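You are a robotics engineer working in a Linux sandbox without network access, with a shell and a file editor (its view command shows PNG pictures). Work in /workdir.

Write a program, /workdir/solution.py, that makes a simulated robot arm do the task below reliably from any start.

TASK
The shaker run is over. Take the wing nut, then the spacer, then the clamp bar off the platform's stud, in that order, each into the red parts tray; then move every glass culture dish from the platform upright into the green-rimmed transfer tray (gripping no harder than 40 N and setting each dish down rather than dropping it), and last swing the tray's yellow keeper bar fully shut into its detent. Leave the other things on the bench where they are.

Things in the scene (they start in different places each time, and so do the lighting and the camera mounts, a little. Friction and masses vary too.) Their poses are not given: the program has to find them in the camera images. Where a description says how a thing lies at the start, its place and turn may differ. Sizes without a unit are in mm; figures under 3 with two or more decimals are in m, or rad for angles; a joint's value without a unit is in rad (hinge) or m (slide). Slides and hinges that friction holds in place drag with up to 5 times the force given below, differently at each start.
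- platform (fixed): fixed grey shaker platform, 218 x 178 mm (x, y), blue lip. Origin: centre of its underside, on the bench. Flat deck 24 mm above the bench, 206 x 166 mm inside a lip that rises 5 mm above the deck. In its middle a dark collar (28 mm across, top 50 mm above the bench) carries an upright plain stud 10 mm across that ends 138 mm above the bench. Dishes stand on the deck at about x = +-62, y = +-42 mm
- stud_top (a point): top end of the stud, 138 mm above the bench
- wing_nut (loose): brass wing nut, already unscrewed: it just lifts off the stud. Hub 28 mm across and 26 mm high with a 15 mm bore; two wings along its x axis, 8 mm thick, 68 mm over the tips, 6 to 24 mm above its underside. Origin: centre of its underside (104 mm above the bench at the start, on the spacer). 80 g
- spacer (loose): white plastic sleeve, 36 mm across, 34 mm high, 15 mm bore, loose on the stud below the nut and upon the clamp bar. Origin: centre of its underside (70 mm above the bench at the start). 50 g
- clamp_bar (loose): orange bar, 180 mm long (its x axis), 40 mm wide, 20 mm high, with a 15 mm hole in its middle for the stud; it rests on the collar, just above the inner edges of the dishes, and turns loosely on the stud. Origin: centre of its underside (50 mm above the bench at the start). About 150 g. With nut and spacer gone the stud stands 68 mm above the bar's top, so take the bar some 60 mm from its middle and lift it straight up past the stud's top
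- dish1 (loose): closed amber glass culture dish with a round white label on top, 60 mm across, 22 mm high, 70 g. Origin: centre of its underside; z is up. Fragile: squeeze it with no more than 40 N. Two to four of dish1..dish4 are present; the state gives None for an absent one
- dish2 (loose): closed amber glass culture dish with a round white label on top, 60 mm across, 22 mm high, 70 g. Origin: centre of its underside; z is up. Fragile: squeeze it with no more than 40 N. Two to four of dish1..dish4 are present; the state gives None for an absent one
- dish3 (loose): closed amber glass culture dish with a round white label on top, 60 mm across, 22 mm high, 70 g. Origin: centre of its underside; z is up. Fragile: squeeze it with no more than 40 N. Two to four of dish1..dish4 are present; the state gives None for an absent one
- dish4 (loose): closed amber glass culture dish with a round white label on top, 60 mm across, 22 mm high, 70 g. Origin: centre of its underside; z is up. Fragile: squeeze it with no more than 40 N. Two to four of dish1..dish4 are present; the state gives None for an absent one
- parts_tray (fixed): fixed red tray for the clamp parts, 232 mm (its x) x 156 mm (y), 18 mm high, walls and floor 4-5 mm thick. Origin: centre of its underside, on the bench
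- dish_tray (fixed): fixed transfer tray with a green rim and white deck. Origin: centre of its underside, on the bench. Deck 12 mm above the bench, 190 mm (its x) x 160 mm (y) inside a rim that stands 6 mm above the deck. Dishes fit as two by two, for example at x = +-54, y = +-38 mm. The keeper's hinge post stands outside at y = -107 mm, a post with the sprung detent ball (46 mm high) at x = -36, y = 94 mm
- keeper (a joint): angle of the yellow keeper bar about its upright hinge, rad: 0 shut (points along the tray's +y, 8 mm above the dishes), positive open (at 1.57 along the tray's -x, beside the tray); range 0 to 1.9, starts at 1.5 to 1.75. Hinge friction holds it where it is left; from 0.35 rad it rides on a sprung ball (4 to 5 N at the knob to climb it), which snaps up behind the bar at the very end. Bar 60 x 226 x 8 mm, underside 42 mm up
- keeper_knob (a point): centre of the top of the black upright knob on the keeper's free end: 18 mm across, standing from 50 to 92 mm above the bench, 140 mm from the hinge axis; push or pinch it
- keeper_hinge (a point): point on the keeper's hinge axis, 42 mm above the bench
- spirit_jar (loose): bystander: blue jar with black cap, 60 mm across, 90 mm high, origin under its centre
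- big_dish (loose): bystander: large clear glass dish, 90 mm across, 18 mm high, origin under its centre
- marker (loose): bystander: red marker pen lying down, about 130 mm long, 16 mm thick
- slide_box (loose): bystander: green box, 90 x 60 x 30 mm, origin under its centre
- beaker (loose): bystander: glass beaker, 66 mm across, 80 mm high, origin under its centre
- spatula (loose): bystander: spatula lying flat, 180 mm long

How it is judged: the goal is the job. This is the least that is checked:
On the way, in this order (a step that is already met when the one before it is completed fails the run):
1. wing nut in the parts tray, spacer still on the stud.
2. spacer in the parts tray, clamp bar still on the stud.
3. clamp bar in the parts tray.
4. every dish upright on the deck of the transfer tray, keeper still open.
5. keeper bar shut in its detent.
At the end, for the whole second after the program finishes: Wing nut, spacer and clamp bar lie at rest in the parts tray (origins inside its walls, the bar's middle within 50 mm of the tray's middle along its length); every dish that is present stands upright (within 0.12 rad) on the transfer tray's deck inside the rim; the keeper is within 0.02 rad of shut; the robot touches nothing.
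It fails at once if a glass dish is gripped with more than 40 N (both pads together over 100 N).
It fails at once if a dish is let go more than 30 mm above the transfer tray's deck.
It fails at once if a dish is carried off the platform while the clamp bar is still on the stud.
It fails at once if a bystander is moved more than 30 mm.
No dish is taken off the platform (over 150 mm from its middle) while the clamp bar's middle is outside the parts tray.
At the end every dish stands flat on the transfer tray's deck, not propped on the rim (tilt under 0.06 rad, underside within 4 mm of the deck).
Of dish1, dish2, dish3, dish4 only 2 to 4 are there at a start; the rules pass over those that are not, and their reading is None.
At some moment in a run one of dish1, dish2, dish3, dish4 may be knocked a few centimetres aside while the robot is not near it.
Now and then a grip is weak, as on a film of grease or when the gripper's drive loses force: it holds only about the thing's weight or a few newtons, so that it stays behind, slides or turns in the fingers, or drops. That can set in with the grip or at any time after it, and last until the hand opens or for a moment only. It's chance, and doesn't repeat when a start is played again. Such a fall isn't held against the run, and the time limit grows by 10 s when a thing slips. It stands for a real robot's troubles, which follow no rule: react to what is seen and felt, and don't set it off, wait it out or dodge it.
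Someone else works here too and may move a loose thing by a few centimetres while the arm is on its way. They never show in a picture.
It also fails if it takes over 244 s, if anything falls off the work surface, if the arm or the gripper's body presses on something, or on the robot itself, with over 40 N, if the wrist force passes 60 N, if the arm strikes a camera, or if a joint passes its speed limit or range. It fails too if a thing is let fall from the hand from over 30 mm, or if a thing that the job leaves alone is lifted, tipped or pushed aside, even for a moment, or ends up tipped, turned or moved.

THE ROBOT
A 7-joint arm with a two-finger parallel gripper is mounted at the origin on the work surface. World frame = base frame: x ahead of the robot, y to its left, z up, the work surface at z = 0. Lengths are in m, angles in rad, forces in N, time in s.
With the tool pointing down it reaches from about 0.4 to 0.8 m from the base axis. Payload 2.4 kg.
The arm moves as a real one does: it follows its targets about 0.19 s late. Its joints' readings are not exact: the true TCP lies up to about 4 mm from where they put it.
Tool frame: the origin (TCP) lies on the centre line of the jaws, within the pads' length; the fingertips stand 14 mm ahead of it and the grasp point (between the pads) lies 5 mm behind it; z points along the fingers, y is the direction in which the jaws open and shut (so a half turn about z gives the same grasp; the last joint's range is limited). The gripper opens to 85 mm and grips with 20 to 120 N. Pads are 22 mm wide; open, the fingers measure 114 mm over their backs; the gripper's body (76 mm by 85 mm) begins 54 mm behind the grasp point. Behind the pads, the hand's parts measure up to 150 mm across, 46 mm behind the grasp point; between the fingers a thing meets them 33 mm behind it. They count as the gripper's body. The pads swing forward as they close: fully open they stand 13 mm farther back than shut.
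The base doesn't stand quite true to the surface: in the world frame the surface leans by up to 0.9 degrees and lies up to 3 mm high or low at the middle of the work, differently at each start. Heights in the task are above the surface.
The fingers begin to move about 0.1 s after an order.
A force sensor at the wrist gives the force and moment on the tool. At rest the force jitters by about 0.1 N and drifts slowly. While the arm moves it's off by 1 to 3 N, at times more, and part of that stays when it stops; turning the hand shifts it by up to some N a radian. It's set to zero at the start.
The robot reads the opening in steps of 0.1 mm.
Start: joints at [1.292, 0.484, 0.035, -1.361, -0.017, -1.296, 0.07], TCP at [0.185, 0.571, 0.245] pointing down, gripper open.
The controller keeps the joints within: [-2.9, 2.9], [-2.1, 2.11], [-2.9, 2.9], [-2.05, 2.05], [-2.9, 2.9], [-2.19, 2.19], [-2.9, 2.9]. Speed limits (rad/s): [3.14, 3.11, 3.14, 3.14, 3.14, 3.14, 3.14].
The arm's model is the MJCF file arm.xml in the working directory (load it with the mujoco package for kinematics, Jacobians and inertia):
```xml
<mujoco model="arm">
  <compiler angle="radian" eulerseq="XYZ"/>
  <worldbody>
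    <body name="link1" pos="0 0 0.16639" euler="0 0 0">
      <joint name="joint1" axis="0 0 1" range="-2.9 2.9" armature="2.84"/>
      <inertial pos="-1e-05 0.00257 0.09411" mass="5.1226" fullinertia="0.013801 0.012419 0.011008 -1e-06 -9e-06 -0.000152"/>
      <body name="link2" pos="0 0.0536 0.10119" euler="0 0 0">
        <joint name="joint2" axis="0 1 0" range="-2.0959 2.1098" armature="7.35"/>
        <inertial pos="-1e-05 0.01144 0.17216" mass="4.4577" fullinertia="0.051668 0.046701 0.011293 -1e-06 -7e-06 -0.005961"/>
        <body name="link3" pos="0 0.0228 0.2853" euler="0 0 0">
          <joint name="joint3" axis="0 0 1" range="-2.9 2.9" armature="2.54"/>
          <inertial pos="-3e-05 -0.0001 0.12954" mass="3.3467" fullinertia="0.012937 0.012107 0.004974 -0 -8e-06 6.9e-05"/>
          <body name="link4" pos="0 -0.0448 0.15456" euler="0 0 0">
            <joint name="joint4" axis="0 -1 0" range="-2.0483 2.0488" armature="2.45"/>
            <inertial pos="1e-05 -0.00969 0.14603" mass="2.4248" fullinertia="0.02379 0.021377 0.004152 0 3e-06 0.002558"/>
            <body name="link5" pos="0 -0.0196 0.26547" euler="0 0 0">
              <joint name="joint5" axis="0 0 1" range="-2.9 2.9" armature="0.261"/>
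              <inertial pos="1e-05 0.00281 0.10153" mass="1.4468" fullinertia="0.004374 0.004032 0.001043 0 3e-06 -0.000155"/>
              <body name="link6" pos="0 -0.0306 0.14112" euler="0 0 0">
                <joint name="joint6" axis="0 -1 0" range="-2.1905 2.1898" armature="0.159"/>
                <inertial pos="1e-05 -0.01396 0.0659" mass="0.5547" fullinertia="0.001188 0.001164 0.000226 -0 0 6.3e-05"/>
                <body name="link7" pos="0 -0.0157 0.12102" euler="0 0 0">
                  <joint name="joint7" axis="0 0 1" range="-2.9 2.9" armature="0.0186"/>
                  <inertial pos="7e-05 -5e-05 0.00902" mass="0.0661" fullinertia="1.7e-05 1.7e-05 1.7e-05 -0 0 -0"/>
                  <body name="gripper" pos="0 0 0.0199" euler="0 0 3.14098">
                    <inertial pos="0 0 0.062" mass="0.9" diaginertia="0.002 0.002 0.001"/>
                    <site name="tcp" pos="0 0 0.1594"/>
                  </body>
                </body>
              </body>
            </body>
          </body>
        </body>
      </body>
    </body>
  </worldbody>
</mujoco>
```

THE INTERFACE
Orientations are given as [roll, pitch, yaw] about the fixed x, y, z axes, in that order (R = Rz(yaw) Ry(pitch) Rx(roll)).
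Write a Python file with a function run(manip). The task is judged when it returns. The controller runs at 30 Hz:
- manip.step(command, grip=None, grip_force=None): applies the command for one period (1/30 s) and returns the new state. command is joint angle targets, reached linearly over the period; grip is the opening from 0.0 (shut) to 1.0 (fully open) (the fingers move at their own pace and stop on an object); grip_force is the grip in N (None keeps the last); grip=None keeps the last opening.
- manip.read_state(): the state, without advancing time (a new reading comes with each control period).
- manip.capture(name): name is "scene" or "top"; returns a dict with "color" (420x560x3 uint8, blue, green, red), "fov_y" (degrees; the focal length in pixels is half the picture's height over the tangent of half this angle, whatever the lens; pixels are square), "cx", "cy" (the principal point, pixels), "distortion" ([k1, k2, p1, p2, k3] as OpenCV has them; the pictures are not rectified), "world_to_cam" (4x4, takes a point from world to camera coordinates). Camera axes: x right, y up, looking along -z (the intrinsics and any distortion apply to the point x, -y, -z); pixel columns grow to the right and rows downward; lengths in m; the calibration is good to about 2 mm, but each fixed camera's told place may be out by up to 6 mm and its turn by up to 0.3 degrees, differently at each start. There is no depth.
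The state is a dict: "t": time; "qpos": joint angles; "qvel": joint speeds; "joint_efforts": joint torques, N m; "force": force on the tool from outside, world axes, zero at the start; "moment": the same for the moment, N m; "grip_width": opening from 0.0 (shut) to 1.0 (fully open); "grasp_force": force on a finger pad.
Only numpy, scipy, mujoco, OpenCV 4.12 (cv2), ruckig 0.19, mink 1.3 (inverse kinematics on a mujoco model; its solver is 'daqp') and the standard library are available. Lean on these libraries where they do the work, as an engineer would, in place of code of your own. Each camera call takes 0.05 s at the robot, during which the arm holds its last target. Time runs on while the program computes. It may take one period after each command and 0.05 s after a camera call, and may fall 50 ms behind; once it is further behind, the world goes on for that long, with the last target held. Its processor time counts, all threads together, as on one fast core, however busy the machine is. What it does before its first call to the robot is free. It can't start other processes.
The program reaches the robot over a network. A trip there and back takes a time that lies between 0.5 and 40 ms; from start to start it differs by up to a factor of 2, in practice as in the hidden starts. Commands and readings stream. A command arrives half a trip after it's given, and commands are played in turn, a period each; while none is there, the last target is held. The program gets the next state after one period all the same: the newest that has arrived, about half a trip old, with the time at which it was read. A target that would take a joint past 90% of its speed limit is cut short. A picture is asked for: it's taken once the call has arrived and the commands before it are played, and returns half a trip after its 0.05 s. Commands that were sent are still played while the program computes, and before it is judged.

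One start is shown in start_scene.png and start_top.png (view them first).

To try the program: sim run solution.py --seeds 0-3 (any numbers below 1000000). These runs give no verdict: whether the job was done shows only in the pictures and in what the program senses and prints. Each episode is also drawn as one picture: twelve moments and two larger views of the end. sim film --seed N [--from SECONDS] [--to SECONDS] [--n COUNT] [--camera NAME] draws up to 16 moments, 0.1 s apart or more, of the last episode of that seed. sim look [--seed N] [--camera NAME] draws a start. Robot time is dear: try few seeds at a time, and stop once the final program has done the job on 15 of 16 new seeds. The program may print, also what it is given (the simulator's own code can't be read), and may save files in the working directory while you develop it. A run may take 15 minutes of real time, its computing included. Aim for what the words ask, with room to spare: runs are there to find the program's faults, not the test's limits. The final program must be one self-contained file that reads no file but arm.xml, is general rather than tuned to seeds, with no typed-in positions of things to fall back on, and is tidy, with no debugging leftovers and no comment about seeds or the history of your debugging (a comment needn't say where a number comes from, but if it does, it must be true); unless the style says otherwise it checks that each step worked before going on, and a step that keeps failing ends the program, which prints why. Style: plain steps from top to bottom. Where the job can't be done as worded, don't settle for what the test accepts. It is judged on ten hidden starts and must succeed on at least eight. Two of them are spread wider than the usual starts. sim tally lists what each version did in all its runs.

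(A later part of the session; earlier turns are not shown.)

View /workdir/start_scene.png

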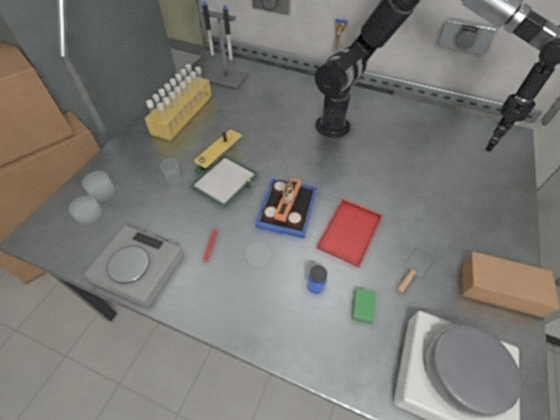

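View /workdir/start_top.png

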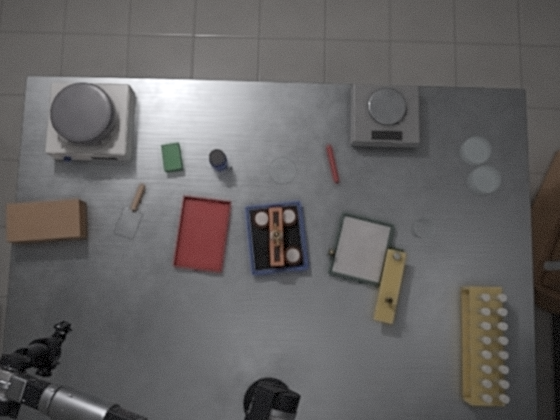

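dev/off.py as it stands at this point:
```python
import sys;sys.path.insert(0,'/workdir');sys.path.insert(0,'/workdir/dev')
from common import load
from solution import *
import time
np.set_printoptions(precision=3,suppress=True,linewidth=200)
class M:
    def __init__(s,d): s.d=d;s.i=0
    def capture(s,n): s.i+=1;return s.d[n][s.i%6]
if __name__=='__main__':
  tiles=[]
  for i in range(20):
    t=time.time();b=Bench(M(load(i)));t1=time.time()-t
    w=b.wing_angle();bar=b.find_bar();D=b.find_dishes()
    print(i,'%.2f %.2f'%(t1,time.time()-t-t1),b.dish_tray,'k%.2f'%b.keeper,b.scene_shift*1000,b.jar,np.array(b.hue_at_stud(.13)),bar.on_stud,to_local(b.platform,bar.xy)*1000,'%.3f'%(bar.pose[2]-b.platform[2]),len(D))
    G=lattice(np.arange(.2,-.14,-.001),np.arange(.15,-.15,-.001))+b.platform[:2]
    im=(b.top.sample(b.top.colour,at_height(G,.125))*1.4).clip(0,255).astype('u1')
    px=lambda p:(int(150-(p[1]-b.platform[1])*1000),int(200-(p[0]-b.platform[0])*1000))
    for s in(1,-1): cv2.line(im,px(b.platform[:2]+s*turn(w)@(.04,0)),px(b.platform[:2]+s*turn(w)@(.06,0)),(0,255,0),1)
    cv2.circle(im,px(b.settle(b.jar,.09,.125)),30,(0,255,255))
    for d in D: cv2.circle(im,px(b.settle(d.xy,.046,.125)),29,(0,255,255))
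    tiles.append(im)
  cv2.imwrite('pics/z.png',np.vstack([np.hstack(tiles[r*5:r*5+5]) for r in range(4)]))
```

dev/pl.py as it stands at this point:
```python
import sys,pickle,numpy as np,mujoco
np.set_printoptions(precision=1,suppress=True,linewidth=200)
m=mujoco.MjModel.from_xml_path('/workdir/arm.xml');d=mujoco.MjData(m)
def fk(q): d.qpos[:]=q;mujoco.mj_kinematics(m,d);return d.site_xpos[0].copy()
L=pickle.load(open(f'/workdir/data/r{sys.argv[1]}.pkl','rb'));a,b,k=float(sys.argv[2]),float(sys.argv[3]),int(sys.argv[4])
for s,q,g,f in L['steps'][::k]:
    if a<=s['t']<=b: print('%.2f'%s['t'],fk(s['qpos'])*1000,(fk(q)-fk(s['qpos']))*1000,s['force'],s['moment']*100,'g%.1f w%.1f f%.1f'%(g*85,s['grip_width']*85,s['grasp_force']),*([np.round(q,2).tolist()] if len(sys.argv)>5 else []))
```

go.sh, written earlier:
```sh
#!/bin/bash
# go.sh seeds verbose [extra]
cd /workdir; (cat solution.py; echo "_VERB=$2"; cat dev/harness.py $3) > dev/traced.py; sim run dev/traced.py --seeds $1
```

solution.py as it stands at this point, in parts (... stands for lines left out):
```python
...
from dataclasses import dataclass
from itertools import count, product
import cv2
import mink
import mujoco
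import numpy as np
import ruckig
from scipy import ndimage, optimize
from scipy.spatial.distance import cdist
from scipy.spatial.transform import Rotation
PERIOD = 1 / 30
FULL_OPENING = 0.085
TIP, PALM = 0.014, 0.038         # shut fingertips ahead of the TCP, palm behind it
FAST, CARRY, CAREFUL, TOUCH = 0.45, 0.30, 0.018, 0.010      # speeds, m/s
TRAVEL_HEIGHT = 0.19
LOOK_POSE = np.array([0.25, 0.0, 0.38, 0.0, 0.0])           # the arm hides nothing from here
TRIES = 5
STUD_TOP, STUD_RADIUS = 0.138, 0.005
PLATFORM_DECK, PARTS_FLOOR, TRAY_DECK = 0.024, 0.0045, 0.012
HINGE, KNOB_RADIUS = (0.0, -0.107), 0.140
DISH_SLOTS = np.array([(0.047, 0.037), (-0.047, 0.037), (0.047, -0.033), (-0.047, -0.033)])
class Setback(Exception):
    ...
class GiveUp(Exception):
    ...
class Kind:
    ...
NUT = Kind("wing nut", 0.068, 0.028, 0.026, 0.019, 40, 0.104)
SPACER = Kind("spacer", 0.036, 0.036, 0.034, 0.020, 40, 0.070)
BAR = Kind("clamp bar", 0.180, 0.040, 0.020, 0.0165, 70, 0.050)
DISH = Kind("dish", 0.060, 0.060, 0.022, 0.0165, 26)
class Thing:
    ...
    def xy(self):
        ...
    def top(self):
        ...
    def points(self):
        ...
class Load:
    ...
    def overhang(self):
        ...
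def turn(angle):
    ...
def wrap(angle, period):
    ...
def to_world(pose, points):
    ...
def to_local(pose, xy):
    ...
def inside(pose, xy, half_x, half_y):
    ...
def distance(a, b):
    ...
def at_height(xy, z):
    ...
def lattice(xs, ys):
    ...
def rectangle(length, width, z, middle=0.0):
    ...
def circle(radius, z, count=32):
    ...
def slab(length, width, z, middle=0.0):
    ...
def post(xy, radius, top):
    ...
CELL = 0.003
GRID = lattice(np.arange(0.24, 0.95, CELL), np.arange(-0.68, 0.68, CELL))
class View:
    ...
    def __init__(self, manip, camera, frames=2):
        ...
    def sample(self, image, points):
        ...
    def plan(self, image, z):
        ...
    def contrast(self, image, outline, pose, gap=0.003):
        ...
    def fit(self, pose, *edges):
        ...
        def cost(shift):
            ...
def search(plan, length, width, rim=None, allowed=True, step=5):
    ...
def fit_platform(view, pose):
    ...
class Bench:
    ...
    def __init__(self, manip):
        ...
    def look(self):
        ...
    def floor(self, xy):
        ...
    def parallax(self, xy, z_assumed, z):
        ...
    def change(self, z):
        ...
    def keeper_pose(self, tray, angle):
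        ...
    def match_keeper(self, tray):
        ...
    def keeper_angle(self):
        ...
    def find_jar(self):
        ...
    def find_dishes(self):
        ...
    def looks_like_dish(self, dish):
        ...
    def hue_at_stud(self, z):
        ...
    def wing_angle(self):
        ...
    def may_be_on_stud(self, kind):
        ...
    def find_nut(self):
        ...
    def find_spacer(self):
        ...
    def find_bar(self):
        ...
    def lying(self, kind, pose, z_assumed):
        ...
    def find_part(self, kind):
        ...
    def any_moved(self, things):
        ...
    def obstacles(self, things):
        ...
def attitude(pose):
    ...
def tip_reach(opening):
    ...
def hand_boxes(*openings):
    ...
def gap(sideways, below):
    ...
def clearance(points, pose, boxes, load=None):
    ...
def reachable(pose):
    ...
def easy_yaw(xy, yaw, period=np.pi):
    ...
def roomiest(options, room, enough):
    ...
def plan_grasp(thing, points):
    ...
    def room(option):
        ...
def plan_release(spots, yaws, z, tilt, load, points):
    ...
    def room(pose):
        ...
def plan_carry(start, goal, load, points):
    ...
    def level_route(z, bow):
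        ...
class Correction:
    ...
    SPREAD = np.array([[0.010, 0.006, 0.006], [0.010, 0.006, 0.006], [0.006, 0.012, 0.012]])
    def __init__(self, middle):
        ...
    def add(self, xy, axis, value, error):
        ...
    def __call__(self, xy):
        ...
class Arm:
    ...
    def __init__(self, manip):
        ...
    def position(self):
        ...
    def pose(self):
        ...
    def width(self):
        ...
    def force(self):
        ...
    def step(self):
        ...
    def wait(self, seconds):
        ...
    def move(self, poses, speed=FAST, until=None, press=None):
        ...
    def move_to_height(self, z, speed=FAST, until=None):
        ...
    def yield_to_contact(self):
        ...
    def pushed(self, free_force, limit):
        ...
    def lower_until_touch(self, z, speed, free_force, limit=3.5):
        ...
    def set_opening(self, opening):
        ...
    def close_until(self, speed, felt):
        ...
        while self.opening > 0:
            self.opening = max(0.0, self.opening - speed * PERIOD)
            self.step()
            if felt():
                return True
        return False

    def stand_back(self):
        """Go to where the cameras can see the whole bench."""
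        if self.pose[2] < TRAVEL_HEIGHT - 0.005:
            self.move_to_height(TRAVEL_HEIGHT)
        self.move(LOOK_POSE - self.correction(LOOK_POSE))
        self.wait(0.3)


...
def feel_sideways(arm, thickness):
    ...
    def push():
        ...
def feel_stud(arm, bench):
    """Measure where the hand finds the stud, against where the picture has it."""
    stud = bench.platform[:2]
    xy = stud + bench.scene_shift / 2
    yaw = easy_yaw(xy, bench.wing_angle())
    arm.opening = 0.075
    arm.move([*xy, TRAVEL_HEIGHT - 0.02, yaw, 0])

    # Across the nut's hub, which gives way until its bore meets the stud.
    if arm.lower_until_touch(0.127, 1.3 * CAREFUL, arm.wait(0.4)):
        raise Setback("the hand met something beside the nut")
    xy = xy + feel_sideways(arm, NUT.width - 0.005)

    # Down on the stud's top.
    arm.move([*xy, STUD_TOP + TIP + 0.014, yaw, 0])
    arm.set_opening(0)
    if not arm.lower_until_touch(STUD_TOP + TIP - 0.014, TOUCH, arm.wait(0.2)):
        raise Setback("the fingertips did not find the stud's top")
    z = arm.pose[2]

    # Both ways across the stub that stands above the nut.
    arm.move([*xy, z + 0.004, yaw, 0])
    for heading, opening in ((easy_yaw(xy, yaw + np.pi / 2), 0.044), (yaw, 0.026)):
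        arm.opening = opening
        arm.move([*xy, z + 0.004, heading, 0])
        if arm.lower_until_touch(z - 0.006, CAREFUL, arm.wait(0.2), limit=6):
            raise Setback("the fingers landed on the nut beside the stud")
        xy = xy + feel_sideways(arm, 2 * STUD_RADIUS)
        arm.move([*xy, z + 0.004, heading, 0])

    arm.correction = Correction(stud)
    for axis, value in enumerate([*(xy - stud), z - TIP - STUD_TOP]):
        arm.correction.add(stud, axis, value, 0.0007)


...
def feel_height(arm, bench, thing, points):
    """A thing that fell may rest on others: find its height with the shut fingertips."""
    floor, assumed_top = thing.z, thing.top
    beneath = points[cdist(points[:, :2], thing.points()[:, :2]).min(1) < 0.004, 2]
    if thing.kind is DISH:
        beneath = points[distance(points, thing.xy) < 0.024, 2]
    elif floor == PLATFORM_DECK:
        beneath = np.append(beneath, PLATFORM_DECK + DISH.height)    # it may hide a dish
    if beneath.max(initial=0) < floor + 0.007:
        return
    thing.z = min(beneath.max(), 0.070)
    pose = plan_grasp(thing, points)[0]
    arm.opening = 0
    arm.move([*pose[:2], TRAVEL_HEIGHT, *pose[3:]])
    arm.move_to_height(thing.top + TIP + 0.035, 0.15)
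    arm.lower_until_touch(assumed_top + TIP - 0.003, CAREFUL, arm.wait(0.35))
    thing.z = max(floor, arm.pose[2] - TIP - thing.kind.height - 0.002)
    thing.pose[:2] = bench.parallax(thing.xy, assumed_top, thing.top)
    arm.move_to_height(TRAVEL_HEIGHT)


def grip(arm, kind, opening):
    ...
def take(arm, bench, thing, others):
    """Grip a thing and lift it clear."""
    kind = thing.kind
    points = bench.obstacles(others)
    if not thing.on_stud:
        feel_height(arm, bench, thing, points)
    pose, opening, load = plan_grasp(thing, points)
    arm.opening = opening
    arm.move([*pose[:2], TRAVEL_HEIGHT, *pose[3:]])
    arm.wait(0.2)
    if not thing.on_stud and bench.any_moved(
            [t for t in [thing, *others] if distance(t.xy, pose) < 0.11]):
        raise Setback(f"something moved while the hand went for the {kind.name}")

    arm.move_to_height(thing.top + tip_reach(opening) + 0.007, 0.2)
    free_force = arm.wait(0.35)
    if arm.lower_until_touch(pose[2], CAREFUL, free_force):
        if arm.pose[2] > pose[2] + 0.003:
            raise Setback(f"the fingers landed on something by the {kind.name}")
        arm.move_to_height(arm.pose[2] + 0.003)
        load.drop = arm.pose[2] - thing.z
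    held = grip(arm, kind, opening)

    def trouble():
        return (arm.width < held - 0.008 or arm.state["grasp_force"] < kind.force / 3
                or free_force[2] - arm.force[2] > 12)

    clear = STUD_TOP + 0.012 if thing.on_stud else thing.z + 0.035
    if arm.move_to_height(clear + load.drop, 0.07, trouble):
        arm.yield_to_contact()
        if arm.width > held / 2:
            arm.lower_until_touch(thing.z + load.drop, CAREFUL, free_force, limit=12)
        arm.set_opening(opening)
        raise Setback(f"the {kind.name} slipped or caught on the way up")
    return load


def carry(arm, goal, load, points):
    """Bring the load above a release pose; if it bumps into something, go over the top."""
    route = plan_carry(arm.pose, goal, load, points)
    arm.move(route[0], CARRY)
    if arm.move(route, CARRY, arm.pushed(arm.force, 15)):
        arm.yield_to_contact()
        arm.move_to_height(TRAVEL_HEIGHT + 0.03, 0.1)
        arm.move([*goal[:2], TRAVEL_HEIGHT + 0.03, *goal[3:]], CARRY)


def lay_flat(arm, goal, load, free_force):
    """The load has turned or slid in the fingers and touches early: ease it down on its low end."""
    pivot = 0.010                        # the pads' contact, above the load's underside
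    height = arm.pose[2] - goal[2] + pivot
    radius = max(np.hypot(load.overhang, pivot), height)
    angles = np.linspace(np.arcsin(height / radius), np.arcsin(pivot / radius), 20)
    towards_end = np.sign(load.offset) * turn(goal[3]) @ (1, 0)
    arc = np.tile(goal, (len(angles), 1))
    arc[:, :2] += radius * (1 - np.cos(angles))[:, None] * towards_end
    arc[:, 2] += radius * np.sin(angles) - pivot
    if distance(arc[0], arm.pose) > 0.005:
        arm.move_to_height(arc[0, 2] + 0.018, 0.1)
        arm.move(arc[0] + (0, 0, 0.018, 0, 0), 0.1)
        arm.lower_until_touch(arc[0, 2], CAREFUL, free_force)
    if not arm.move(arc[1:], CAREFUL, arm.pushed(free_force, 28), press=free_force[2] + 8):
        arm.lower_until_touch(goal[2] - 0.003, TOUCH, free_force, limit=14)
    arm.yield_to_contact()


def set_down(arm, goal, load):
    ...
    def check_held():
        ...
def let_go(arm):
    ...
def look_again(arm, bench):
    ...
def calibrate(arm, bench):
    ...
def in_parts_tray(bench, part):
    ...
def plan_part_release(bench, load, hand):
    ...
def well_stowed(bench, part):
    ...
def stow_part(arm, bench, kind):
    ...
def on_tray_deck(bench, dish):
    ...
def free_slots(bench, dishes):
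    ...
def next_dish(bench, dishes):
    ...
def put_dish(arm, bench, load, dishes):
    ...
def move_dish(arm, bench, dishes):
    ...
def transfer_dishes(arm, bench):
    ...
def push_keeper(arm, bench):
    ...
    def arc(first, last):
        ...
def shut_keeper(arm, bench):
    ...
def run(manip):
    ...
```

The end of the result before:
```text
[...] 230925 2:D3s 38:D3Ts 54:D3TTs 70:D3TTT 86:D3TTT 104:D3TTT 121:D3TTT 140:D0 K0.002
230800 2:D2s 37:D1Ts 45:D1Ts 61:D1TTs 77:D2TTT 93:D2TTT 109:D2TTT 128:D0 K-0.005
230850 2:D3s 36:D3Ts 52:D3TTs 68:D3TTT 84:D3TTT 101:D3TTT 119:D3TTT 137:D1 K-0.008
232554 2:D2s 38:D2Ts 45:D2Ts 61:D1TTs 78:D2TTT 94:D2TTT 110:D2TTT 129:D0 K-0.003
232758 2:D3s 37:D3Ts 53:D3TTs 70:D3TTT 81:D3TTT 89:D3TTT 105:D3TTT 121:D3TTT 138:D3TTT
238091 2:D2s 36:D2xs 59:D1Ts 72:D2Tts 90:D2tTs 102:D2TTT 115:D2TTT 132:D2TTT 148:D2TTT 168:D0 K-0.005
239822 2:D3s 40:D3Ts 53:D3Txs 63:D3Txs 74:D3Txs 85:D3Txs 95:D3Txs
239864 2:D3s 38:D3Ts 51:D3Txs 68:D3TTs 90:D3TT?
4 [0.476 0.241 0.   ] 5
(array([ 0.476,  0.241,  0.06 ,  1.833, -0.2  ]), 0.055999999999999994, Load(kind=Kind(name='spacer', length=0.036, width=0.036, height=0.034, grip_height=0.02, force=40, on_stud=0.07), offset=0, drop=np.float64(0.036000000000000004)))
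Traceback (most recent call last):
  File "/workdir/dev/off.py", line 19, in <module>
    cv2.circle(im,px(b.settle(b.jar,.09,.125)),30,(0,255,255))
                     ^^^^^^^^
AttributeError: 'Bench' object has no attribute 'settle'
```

```bash
cd /workdir; sed -i 's/b.settle/b.parallax/g' dev/off.py; python dev/off.py | awk '{printf "%s ", $NF}'; echo
mk(){ (echo "_FAULTS=$2"; cat dev/inject.py) > dev/f$1.py; }
mk b "[('spacer',1,.35,.004,.4),('clamp bar',1,1.35,-.00015,.3),('dish',1,1.25,.004,.4)]"
time dev/go.sh 2,4 1 dev/fb.py | grep -v -e corr -e feel_side -e 'any_moved False' -e ' take load' -e plan_carry -e plan_release
```

```text
4 3 3 2 3 2 3 4 3 4 4 2 4 4 4 3 4 3 4 2 
seed 2: ran (210.17 s, 3.07 s of it while the program computed)
  peaks (forces smoothed over 0.04 s; joint_speed as a share of its limit): {'wrist_N': 33.09, 'joint_speed': 0.63}; upsets: ['dish4 knocked at 47.9 s']
  printed:
    2.4-2.4 keeper_angle 1.6600
    23.8-23.8 find_part wing nut[0.4907 0.2912 1.1868] z0.104 True
    23.8-23.8 plan_grasp [[0.4907 0.2912 0.123  1.1868 0.    ], 0.0480, load 0 0.0190]
    31.8-36.8 set_down -0.0008
    40.0-40.0 find_part wing nut[ 0.501 -0.044  0.   ] z0.0045 False
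    40.0-40.0 find_part spacer[ 0.4907  0.2912 -0.0978] z0.07 True
    40.0-40.0 plan_grasp [[0.4907 0.2912 0.104  0.     0.    ], 0.0560, load 0 0.0340]
    @47.1 inject spacer 0.35 0.004 0.4
    @50.4 the spacer slipped out of the hand
    52.9-52.9 find_part spacer[0.4697 0.2437 0.    ] z0.024 False
    52.9-52.9 plan_grasp [[0.4697 0.2437 0.066  1.309  0.    ], 0.0560, load 0 0.0200]
    52.9-60.8 feel_height None
    60.8-60.8 plan_grasp [[ 0.4697  0.2437  0.06    1.8326 -0.2   ], 0.0560, load 0 0.0360]
    68.3-71.9 set_down -0.0003
    75.6-75.6 find_part spacer[ 0.5876 -0.0409  0.    ] z0.0045 False
    75.6-75.6 find_part clamp bar[ 0.4906  0.2905 -0.0465] z0.05 True
    75.6-75.6 plan_grasp [[ 0.4337  0.2931  0.0665 -0.0465  0.    ], 0.0600, load 0.057 0.0165]
    @83.3 inject clamp bar 1.35 -0.00015 0.3
    @87.5 the clamp bar touched 141 mm early
    87.5-95.2 lay_flat None
    85.6-95.2 set_down 0.1360
    97.9-97.9 find_part clamp bar[ 0.4714 -0.0982 -0.1502] z0.0045 False
    97.9-97.9 plan_grasp [[ 0.4318 -0.0923  0.0345 -0.1502  0.    ], 0.0600, load 0.04 0.0165]
    97.9-104.4 feel_height None
    104.4-104.4 plan_grasp [[ 0.4313 -0.0918  0.0302 -0.1502  0.    ], 0.0600, load 0.04 0.0165]
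    @118.6 the clamp bar touched 8 mm early
    118.6-120.3 lay_flat None
    111.0-120.3 set_down -0.0024
    123.4-123.4 find_part clamp bar[ 0.5131 -0.1048 -0.1446] z0.0045 False
    123.4-123.4 feel_height None
    123.4-123.4 plan_grasp [[0.4147 0.2583 0.0405 0.3927 0.    ], 0.0800, load 0 0.0165]
    @130.1 inject dish 1.25 0.004 0.4
    @133.8 the dish slipped out of the hand
    137.0-137.0 feel_height None
    137.0-137.0 plan_grasp [[0.5091 0.0471 0.0165 0.9163 0.    ], 0.0800, load 0 0.0165]
    146.0-149.7 set_down 0.0004
    153.6-153.6 feel_height None
    153.6-153.6 plan_grasp [[ 0.5424  0.3393  0.0405 -0.      0.    ], 0.0800, load 0 0.0165]
    163.5-167.4 set_down -0.0001
    171.2-171.2 feel_height None
    171.2-171.2 plan_grasp [[0.4301 0.3424 0.0405 0.     0.    ], 0.0800, load 0 0.0165]
    181.3-185.1 set_down 0.0004
    189.1-189.1 find_part clamp bar[ 0.5129 -0.1047 -0.1426] z0.0045 False
    189.1-189.1 find_part wing nut[ 0.501  -0.044  -0.1309] z0.0045 False
    189.1-189.1 find_part spacer[ 0.5876 -0.0409  0.    ] z0.0045 False
    189.1-189.1 keeper_angle 1.6715
    189.1-205.3 push_keeper None
    208.4-208.4 keeper_angle 0.0031
    @208.4 done
    log 245013
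seed 4: ran (101.17 s, 2.67 s of it while the program computed)
  peaks (forces smoothed over 0.04 s; joint_speed as a share of its limit): {'wrist_N': 28.37, 'joint_speed': 0.49}
  printed:
    2.4-2.4 keeper_angle 1.6858
    22.9-22.9 find_part wing nut[0.4709 0.2763 2.6529] z0.104 True
    22.9-22.9 plan_grasp [[ 0.4709  0.2763  0.123  -0.4887  0.    ], 0.0480, load 0 0.0190]
    30.1-34.8 set_down -0.0002
    38.0-38.0 find_part wing nut[0.543 0.064 0.   ] z0.0045 False
    38.0-38.0 find_part spacer[ 0.4709  0.2763 -0.4206] z0.07 True
    38.0-38.0 plan_grasp [[ 0.4709  0.2763  0.104  -0.      0.    ], 0.0560, load 0 0.0340]
    @45.2 inject spacer 0.35 0.004 0.4
    @48.1 the spacer slipped out of the hand
    50.8-50.8 find_part spacer[0.5341 0.1301 0.    ] z0.0 False
    50.8-50.8 plan_grasp [[ 0.5341  0.1301  0.038  -0.7854  0.    ], 0.0560, load 0 0.0200]
    50.8-58.4 feel_height None
    58.4-58.4 plan_grasp [[0.5341 0.1301 0.02   1.4399 0.    ], 0.0560, load 0 0.0200]
    67.5-71.2 set_down -0.0003
    75.0-75.0 find_part spacer[0.6235 0.0668 0.    ] z0.0045 False
    75.0-75.0 find_part clamp bar[ 0.4714  0.2739 -0.2314] z0.05 True
    75.0-75.0 plan_grasp [[ 0.4159  0.2869  0.0665 -0.2314  0.    ], 0.0600, load 0.057 0.0165]
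    @82.6 inject clamp bar 1.35 -0.00015 0.3
    @86.4 the clamp bar touched 143 mm early
    86.4-93.7 lay_flat None
    84.6-93.7 set_down 0.1425
    96.1-96.1 find_part None
    @96.1 the clamp bar is not in the picture
    96.9-96.9 find_part None
    @96.9 the clamp bar is not in the picture
    97.7-97.7 find_part None
    @97.7 the clamp bar is not in the picture
    98.5-98.5 find_part None
    @98.5 the clamp bar is not in the picture
    99.3-99.3 find_part None
    @99.3 stopped: could not get the clamp bar into the parts tray
    log 243758
seed 2 drawn, picture: /workdir/pics/film_37_2.png
seed 4 drawn, picture: /workdir/pics/film_37_4.png
2 run

real	4m26.399s
user	0m0.040s
sys	0m0.010s
```

```bash
cd /workdir; python dev/pl.py 243758 89.5 94 4; python dev/pl.py 245013 90.5 95.5 4
```

```text
89.56 [654.3  -6.7 172.6] [-0.1  0.1 -3.7] [ 0.2  1.  -1.6] [ 3.  -2.7 -0.2] g0.0 w38.7 f70.5
89.69 [654.3  -6.8 170.2] [-0.1  0.2 -3.4] [ 0.8  1.1 -2. ] [ 3.1 -3.  -1.4] g0.0 w38.7 f70.5
89.83 [654.2  -6.6 167.9] [ 0.  -0.  -1.1] [ 0.8  1.4 -1.9] [ 2.4 -2.3 -0.7] g0.0 w38.7 f70.5
89.96 [654.2  -6.6 167. ] [-0.  -0.  -0.2] [ 0.1  1.  -1.6] [ 3.4 -2.4 -0.2] g0.0 w38.7 f70.5
90.09 [654.2  -6.6 166.9] [-2.1  0.2 -0.1] [ 0.4  1.  -1.3] [ 2.4 -3.9 -0.7] g0.0 w38.7 f70.5
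90.22 [653.3  -6.5 166. ] [-3.6  0.4  0.6] [1.3 1.  2.8] [  5.4 -19.5  -0.4] g0.0 w38.7 f71.1
90.36 [651.   -6.4 166.1] [-3.7  0.5  0.5] [ 0.6  1.  -0.5] [ -1.2 -17.4   0.4] g0.0 w38.7 f70.9
90.49 [648.3  -6.1 166.1] [-3.4  0.4  0.4] [ 0.9  0.5 -0.9] [  0.6 -10.2  -0. ] g0.0 w38.7 f70.8
90.62 [645.9  -5.8 166.1] [-3.4  0.3  0.2] [ 0.3  0.6 -1.1] [ 2.9 -6.2 -0.4] g0.0 w38.7 f70.7
90.76 [643.6  -5.6 166.2] [-3.4  0.4 -0. ] [-0.2  0.8 -1.9] [ 2.4 -4.1 -1.3] g0.0 w38.7 f70.7
90.89 [641.3  -5.5 166.2] [-3.5  0.5 -0.3] [ 0.3  0.9 -0.9] [ 1.8 -6.8 -1.2] g0.0 w38.7 f70.7
91.03 [639.2  -5.4 166.2] [-3.7  0.6 -0.6] [ 0.4  1.1 -0.4] [ -0.5 -15.5  -0. ] g0.0 w38.7 f70.7
91.16 [637.   -5.3 166.2] [-4.   0.8 -0.9] [1.  1.  1.7] [ -3.  -26.8   0.9] g0.0 w38.7 f70.6
91.29 [634.9  -5.2 166.2] [-4.2  0.9 -1.2] [0.9 0.7 3. ] [ -7.4 -42.4   1. ] g0.0 w38.7 f70.8
91.42 [632.8  -5.  166.2] [-4.4  1.  -1.6] [2.3 1.  5.3] [-15.5 -56.7   1.6] g0.0 w38.7 f71.1
91.56 [630.8  -4.7 166.2] [-4.8  0.9 -2.1] [2.8 0.7 7.2] [-16.2 -69.6   0.8] g0.0 w38.7 f71.4
91.69 [628.9  -4.6 166.3] [-5.3  1.  -2.6] [3.9 0.5 8.3] [-13.9 -90.2   0.3] g0.0 w38.7 f71.5
91.83 [627.   -4.4 166.3] [-5.7  1.  -2.9] [ 4.1  0.7 11.5] [-14.7 -99.6   0.5] g0.0 w38.7 f71.7
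91.96 [625.   -4.2 166.3] [-6.   1.1 -3.2] [ 3.9  1.2 13.5] [-12.2 -97.9   0.2] g0.0 w38.7 f71.9
92.09 [623.   -3.9 166.4] [-6.4  1.  -3.6] [ 4.   0.6 13.4] [-23.7 -96.3   0.1] g0.0 w38.7 f71.9
92.22 [621.3  -3.3 166.4] [-6.9  0.6 -4. ] [ 5.4 -0.8 14.8] [ -56.4 -130.4    0.6] g0.0 w38.7 f72.1
92.36 [619.6  -3.  166.5] [-7.5  0.6 -4.3] [ 5.6 -0.4 16.6] [ -33.8 -150.7    1. ] g0.0 w38.7 f72.1
92.49 [617.8  -2.8 166.5] [-8.1  0.6 -4.6] [ 6.8 -0.4 14.7] [ -29.7 -166.7    1.1] g0.0 w38.7 f72.2
92.62 [615.6  -2.5 166.5] [-8.2  0.5 -4.8] [ 5.8  0.4 20. ] [ -27.3 -159.6    0.8] g0.0 w38.7 f72.5
92.76 [613.7  -2.3 166.6] [-8.5  0.5 -5.1] [ 6.7  0.  19.6] [ -28.3 -184.1    0.7] g0.0 w38.7 f72.5
92.89 [611.9  -2.1 166.6] [-8.9  0.5 -5.5] [ 7.3 -0.2 20. ] [ -29.9 -200.4    0.4] g0.0 w38.7 f72.6
93.03 [610.   -1.9 166.7] [-9.3  0.6 -5.7] [ 7.7  0.4 21.6] [ -29.2 -210.7    0.3] g0.0 w38.7 f72.7
93.16 [608.1  -1.7 166.7] [-9.6  0.6 -6. ] [ 8.1 -0.  21.9] [ -29.  -220.9    0.1] g0.0 w38.7 f72.8
93.29 [606.1  -1.5 166.7] [-9.8  0.6 -6.1] [ 8.   0.2 23.2] [ -27.8 -228.2    0.1] g0.0 w38.7 f72.9
93.42 [604.1  -1.3 166.8] [ 1.1 -0.1 -0.1] [ 8.5  0.  23.9] [ -27.9 -235.7    0.6] g0.0 w38.7 f73.0
93.56 [601.4  -1.  166.5] [ 3.8 -0.4  0.2] [1.  0.5 4.5] [-18.  -32.1   0.8] g0.0 w38.7 f71.1
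93.69 [603.1  -0.9 166.4] [ 2.1 -0.5  0.3] [-0.2 -0.3  2.7] [-41.   23.7  -0.1] g52.7 w38.7 f70.9
93.83 [604.   -0.5 166.3] [ 1.1 -0.9  0.4] [-0.   1.7  0.2] [ 3.6  0.7 -1.4] g52.7 w43.4 f0.0
93.96 [604.7  -0.7 166.3] [ 0.5 -0.7  0.8] [0.4 1.  0.1] [ 3.6 -0.4 -1.5] g52.7 w52.7 f0.0
90.58 [ 605.  -116.5  167.6] [-0.1 -0.1 -4.1] [-0.1 -0.  -2. ] [-0.1 -3.4 -0.6] g0.0 w39.2 f37.4
90.71 [ 605.  -116.5  164.9] [-0.  -0.  -3.8] [-0.1 -0.2 -1.6] [ 0.1 -3.6 -0.5] g0.0 w39.2 f37.4
90.84 [ 604.9 -116.5  162.5] [ 0.  -0.  -1.6] [-0.6  0.1 -1.3] [-0.2 -3.4 -1.9] g0.0 w39.2 f38.0
90.97 [ 604.9 -116.5  161.1] [ 0.1 -0.  -0.3] [-0.6 -0.1 -1.6] [-0.1 -3.1 -1. ] g0.0 w39.2 f38.0
91.11 [ 605.  -116.5  161. ] [-1.5  0.2 -0.2] [-0.3 -0.1 -1.6] [-0.7 -3.6 -0.9] g0.0 w39.2 f38.0
91.24 [ 604.2 -116.4  160. ] [-3.2  0.4  0.7] [-0.5 -0.  -1.5] [-0.7 -4.9 -0. ] g0.0 w39.2 f38.0
91.38 [ 602.3 -116.3  159.7] [-3.7  0.7  0.9] [-0.2  0.1 -0.9] [ 8.3 -7.5 -0.8] g0.0 w39.2 f37.9
91.51 [ 599.7 -116.3  160. ] [-3.4  1.   0.5] [-0.3  0.1 -1.8] [-0.6 -3.9 -0.9] g0.0 w39.2 f38.0
91.64 [ 597.4 -115.8  160.3] [-3.5  0.8  0.2] [-0.5  0.1 -2.2] [ 0.8 -3.3 -1.4] g0.0 w39.2 f38.0
91.78 [ 595.1 -115.2  160.4] [-3.6  0.5 -0.1] [-0.4  0.3 -1.8] [ 1.  -3.2  0.1] g0.0 w39.2 f38.0
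91.91 [ 592.8 -114.8  160.3] [-3.6  0.5 -0.3] [-0.4 -0.2 -1.8] [ 0.2 -3.1 -0.4] g0.0 w39.2 f38.0
92.04 [ 590.4 -114.4  160.1] [-3.6  0.4 -0.4] [-0.2 -0.  -2. ] [ 0.2 -4.3 -0.9] g0.0 w39.2 f38.0
92.17 [ 588.2 -114.2  159.9] [-3.7  0.5 -0.5] [-0.4  0.2 -0.6] [ 5.2 -5.8 -0.2] g0.0 w39.2 f38.0
92.31 [ 586.  -113.9  160. ] [-3.9  0.6 -0.9] [ 0.3 -0.3  1.4] [ 7.2 -8.9 -0.7] g0.0 w39.2 f38.2
92.44 [ 583.7 -113.6  159.8] [-4.   0.6 -1.1] [ 0.4 -0.2  2.1] [ 7.2 -8.5 -0.8] g0.0 w39.2 f38.6
92.58 [ 581.3 -113.3  159.3] [-3.8  0.6 -1.1] [0.3 0.  3.1] [ 7.2 -8.2 -1.1] g0.0 w39.2 f39.6
92.71 [ 578.8 -112.9  158.7] [-3.7  0.6 -0.9] [0.3 0.1 2.4] [ 4.4 -6.8 -1.1] g0.0 w39.2 f40.5
92.84 [ 576.3 -112.6  158. ] [-3.5  0.5 -0.7] [-0.   0.3  2.9] [ 2.6 -6.  -0.9] g0.0 w39.2 f40.6
92.97 [ 574.  -112.2  157.5] [-3.5  0.5 -0.7] [-0.  -0.   2.4] [ 1.8 -5.5 -0.4] g0.0 w39.2 f40.6
93.11 [ 571.6 -111.9  157. ] [-3.5  0.5 -0.8] [ 0.  -0.6  2.2] [ 1.3 -4.8  0.4] g0.0 w39.2 f40.6
93.24 [ 569.3 -111.6  156.5] [-3.5  0.5 -0.9] [-0.5  0.3  2.7] [ 1. -4.  0.] g0.0 w39.2 f40.6
93.38 [ 567.2 -111.3  156.1] [-3.7  0.5 -1.2] [-0.2 -0.   5.5] [  8.5 -20.9  -0.4] g0.0 w38.7 f69.5
93.51 [ 566.  -111.1  156.1] [-4.8  0.7 -1.8] [ 1.6 -0.5  6.3] [  1.  -76.9  -2.9] g0.0 w38.7 f69.6
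93.64 [ 564.4 -111.   156. ] [-5.4  0.9 -2.3] [ 2.2 -0.8  9.9] [  1.1 -87.8  -3.1] g0.0 w38.7 f69.7
93.78 [ 562.7 -110.8  156. ] [-5.9  1.  -2.9] [ 3.2 -0.9 11.6] [   0.3 -104.1   -3. ] g0.0 w38.7 f69.9
93.91 [ 561.  -110.7  155.9] [-6.5  1.2 -3.4] [ 3.1 -0.6 14.1] [   0.  -122.1   -3.4] g0.0 w38.7 f70.1
94.04 [ 559.3 -110.6  155.9] [-7.1  1.4 -3.9] [ 3.8 -0.7 16.2] [  -0.9 -139.3   -3.3] g0.0 w38.9 f70.3
94.17 [ 557.6 -110.4  155.9] [-7.6  1.5 -4.2] [ 3.5 -1.1 18.3] [  -2.9 -154.7   -2.6] g0.0 w38.9 f70.5
94.31 [ 555.8 -110.3  155.8] [-8.   1.7 -4.5] [ 4.5 -1.4 20.1] [  -5.2 -167.7   -2.7] g0.0 w38.9 f70.6
94.44 [ 554.  -110.1  155.8] [-8.3  1.8 -4.9] [ 4.7 -1.2 21.3] [  -7.1 -177.3   -2. ] g0.0 w38.9 f70.7
94.58 [ 552.2 -109.9  155.8] [-8.7  1.9 -5.2] [ 4.9 -0.9 23. ] [  -9.3 -189.8   -3.1] g0.0 w38.9 f70.9
94.71 [ 550.4 -109.7  155.7] [-9.1  2.1 -5.5] [ 5.6 -1.3 24.2] [  -9.8 -202.4   -2.6] g0.0 w38.9 f71.0
94.84 [ 548.6 -109.6  155.7] [-9.4  2.2 -5.7] [ 5.1 -1.  25.5] [ -12.2 -214.    -3.1] g0.0 w38.9 f71.1
94.97 [ 546.8 -109.4  155.7] [ 1.4 -0.1 -0. ] [ 4.4 -0.8 24.1] [  -7.6 -192.6   -2.8] g0.0 w38.9 f71.2
95.11 [ 546.  -109.4  156.1] [ 2.1 -0.1 -0.4] [ 1.1 -1.4  6.4] [-34.2 -41.1  -1.8] g0.0 w38.7 f69.7
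95.24 [ 547.  -109.6  156.1] [ 1.1  0.1 -0.4] [-0.2 -1.2  3.9] [-28.7 -10.7  -1. ] g52.7 w38.7 f69.7
95.38 [ 547.1 -108.8  155.5] [ 1.1 -0.7  0.2] [-0.5  0.3  0.2] [ 0.7  0.3 -1.2] g52.7 w48.3 f0.0
```

```bash
cd /workdir; python - <<'E'
exec(open('dev/ed.py').read())
rep('''    def stand_back(self):''','''    def loosen(self):
        """Ease the jaws apart until the load can turn between the pads."""
        for step in range(120):
            if self.state["grasp_force"] < 12:
                break
            self.opening = self.width if step == 0 else self.opening + 0.0008 * PERIOD
            self.step()

    def stand_back(self):''')
rep('''    if not arm.move(arc[1:], CAREFUL''','''    arm.loosen()
    if not arm.move(arc[1:], CAREFUL''')
rep('''limit=14)
    arm.yield_to_contact()
''','''limit=14)
    arm.opening = 0
    arm.yield_to_contact()
''')
rep("arm.lower_until_touch(arc[0, 2], CAREFUL, free_force)","arm.lower_until_touch(arc[0, 2] - 0.002, CAREFUL, free_force)")
save()
E
mk(){ (echo "_FAULTS=$2"; cat dev/inject.py) > dev/f$1.py; }
mk b "[('clamp bar',1,1.35,-.00015,.3),('dish',1,1.05,.004,.4),('dish',3,1.75,.004,.4)]"
time dev/go.sh 4 1 dev/fb.py | grep -v -e corr -e feel_side -e 'any_moved False' -e ' take load' -e plan_carry -e plan_release
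```

```text
seed 4: ran (190.72 s, 2.5 s of it while the program computed)
  peaks (forces smoothed over 0.04 s; joint_speed as a share of its limit): {'wrist_N': 26.6, 'joint_speed': 0.6}
  printed:
    2.4-2.4 keeper_angle 1.6858
    23.0-23.0 find_part wing nut[0.4709 0.2763 2.6529] z0.104 True
    23.0-23.0 plan_grasp [[ 0.4709  0.2763  0.123  -0.4887  0.    ], 0.0480, load 0 0.0190]
    30.2-34.8 set_down -0.0002
    38.1-38.1 find_part wing nut[0.543 0.064 0.   ] z0.0045 False
    38.1-38.1 find_part spacer[ 0.4709  0.2763 -0.4206] z0.07 True
    38.1-38.1 plan_grasp [[ 0.4709  0.2763  0.104  -0.      0.    ], 0.0560, load 0 0.0340]
    46.7-50.9 set_down -0.0003
    54.3-54.3 find_part spacer[0.6265 0.0668 0.    ] z0.0045 False
    54.3-54.3 find_part clamp bar[ 0.4705  0.2751 -0.3118] z0.05 True
    54.3-54.3 plan_grasp [[ 0.4162  0.2926  0.0665 -0.3118  0.    ], 0.0600, load 0.057 0.0165]
    @62.0 inject clamp bar 1.35 -0.00015 0.3
    @65.8 the clamp bar touched 142 mm early
    65.8-84.8 lay_flat None
    64.0-84.8 set_down -0.0017
    88.0-88.0 find_part clamp bar[ 0.5449  0.0052 -0.1062] z0.0045 False
    88.0-88.0 feel_height None
    88.0-88.0 plan_grasp [[0.509  0.2173 0.0405 1.0472 0.    ], 0.0800, load 0 0.0165]
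    @94.9 inject dish 1.05 0.004 0.4
    @97.8 the dish slipped out of the hand
    100.9-100.9 plan_grasp [[ 0.5953 -0.0186  0.041  -0.      0.    ], 0.0800, load 0 0.0165]
    100.9-107.2 feel_height None
    107.2-107.2 plan_grasp [[ 0.5931 -0.0186  0.0391  0.      0.    ], 0.0800, load 0 0.0165]
    114.4-118.3 set_down -0.0002
    122.1-122.1 feel_height None
    122.1-122.1 plan_grasp [[0.5429 0.2872 0.0405 0.     0.    ], 0.0800, load 0 0.0165]
    @128.7 inject dish 1.75 0.004 0.4
    @132.2 the dish slipped out of the hand
    135.2-135.2 feel_height None
    135.2-135.2 plan_grasp [[ 0.5293 -0.0725  0.0205 -1.4399 -0.2   ], 0.0720, load 0 0.0205]
    143.3-147.2 set_down 0.0000
    151.0-151.0 feel_height None
    151.0-151.0 plan_grasp [[0.4317 0.3407 0.0405 0.     0.    ], 0.0800, load 0 0.0165]
    161.5-165.7 set_down 0.0016
    169.6-169.6 find_part clamp bar[ 0.5445  0.0051 -0.105 ] z0.0045 False
    169.6-169.6 find_part wing nut[0.543 0.064 0.   ] z0.0045 False
    169.6-169.6 find_part spacer[0.6235 0.0668 0.    ] z0.0045 False
    169.6-169.6 keeper_angle 1.6842
    169.6-186.0 push_keeper None
    189.0-189.0 keeper_angle -0.0087
    @189.0 done
    log 246950
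seed 4 drawn, picture: /workdir/pics/film_38_4.png
1 run

real	2m50.689s
user	0m0.036s
sys	0m0.006s
```

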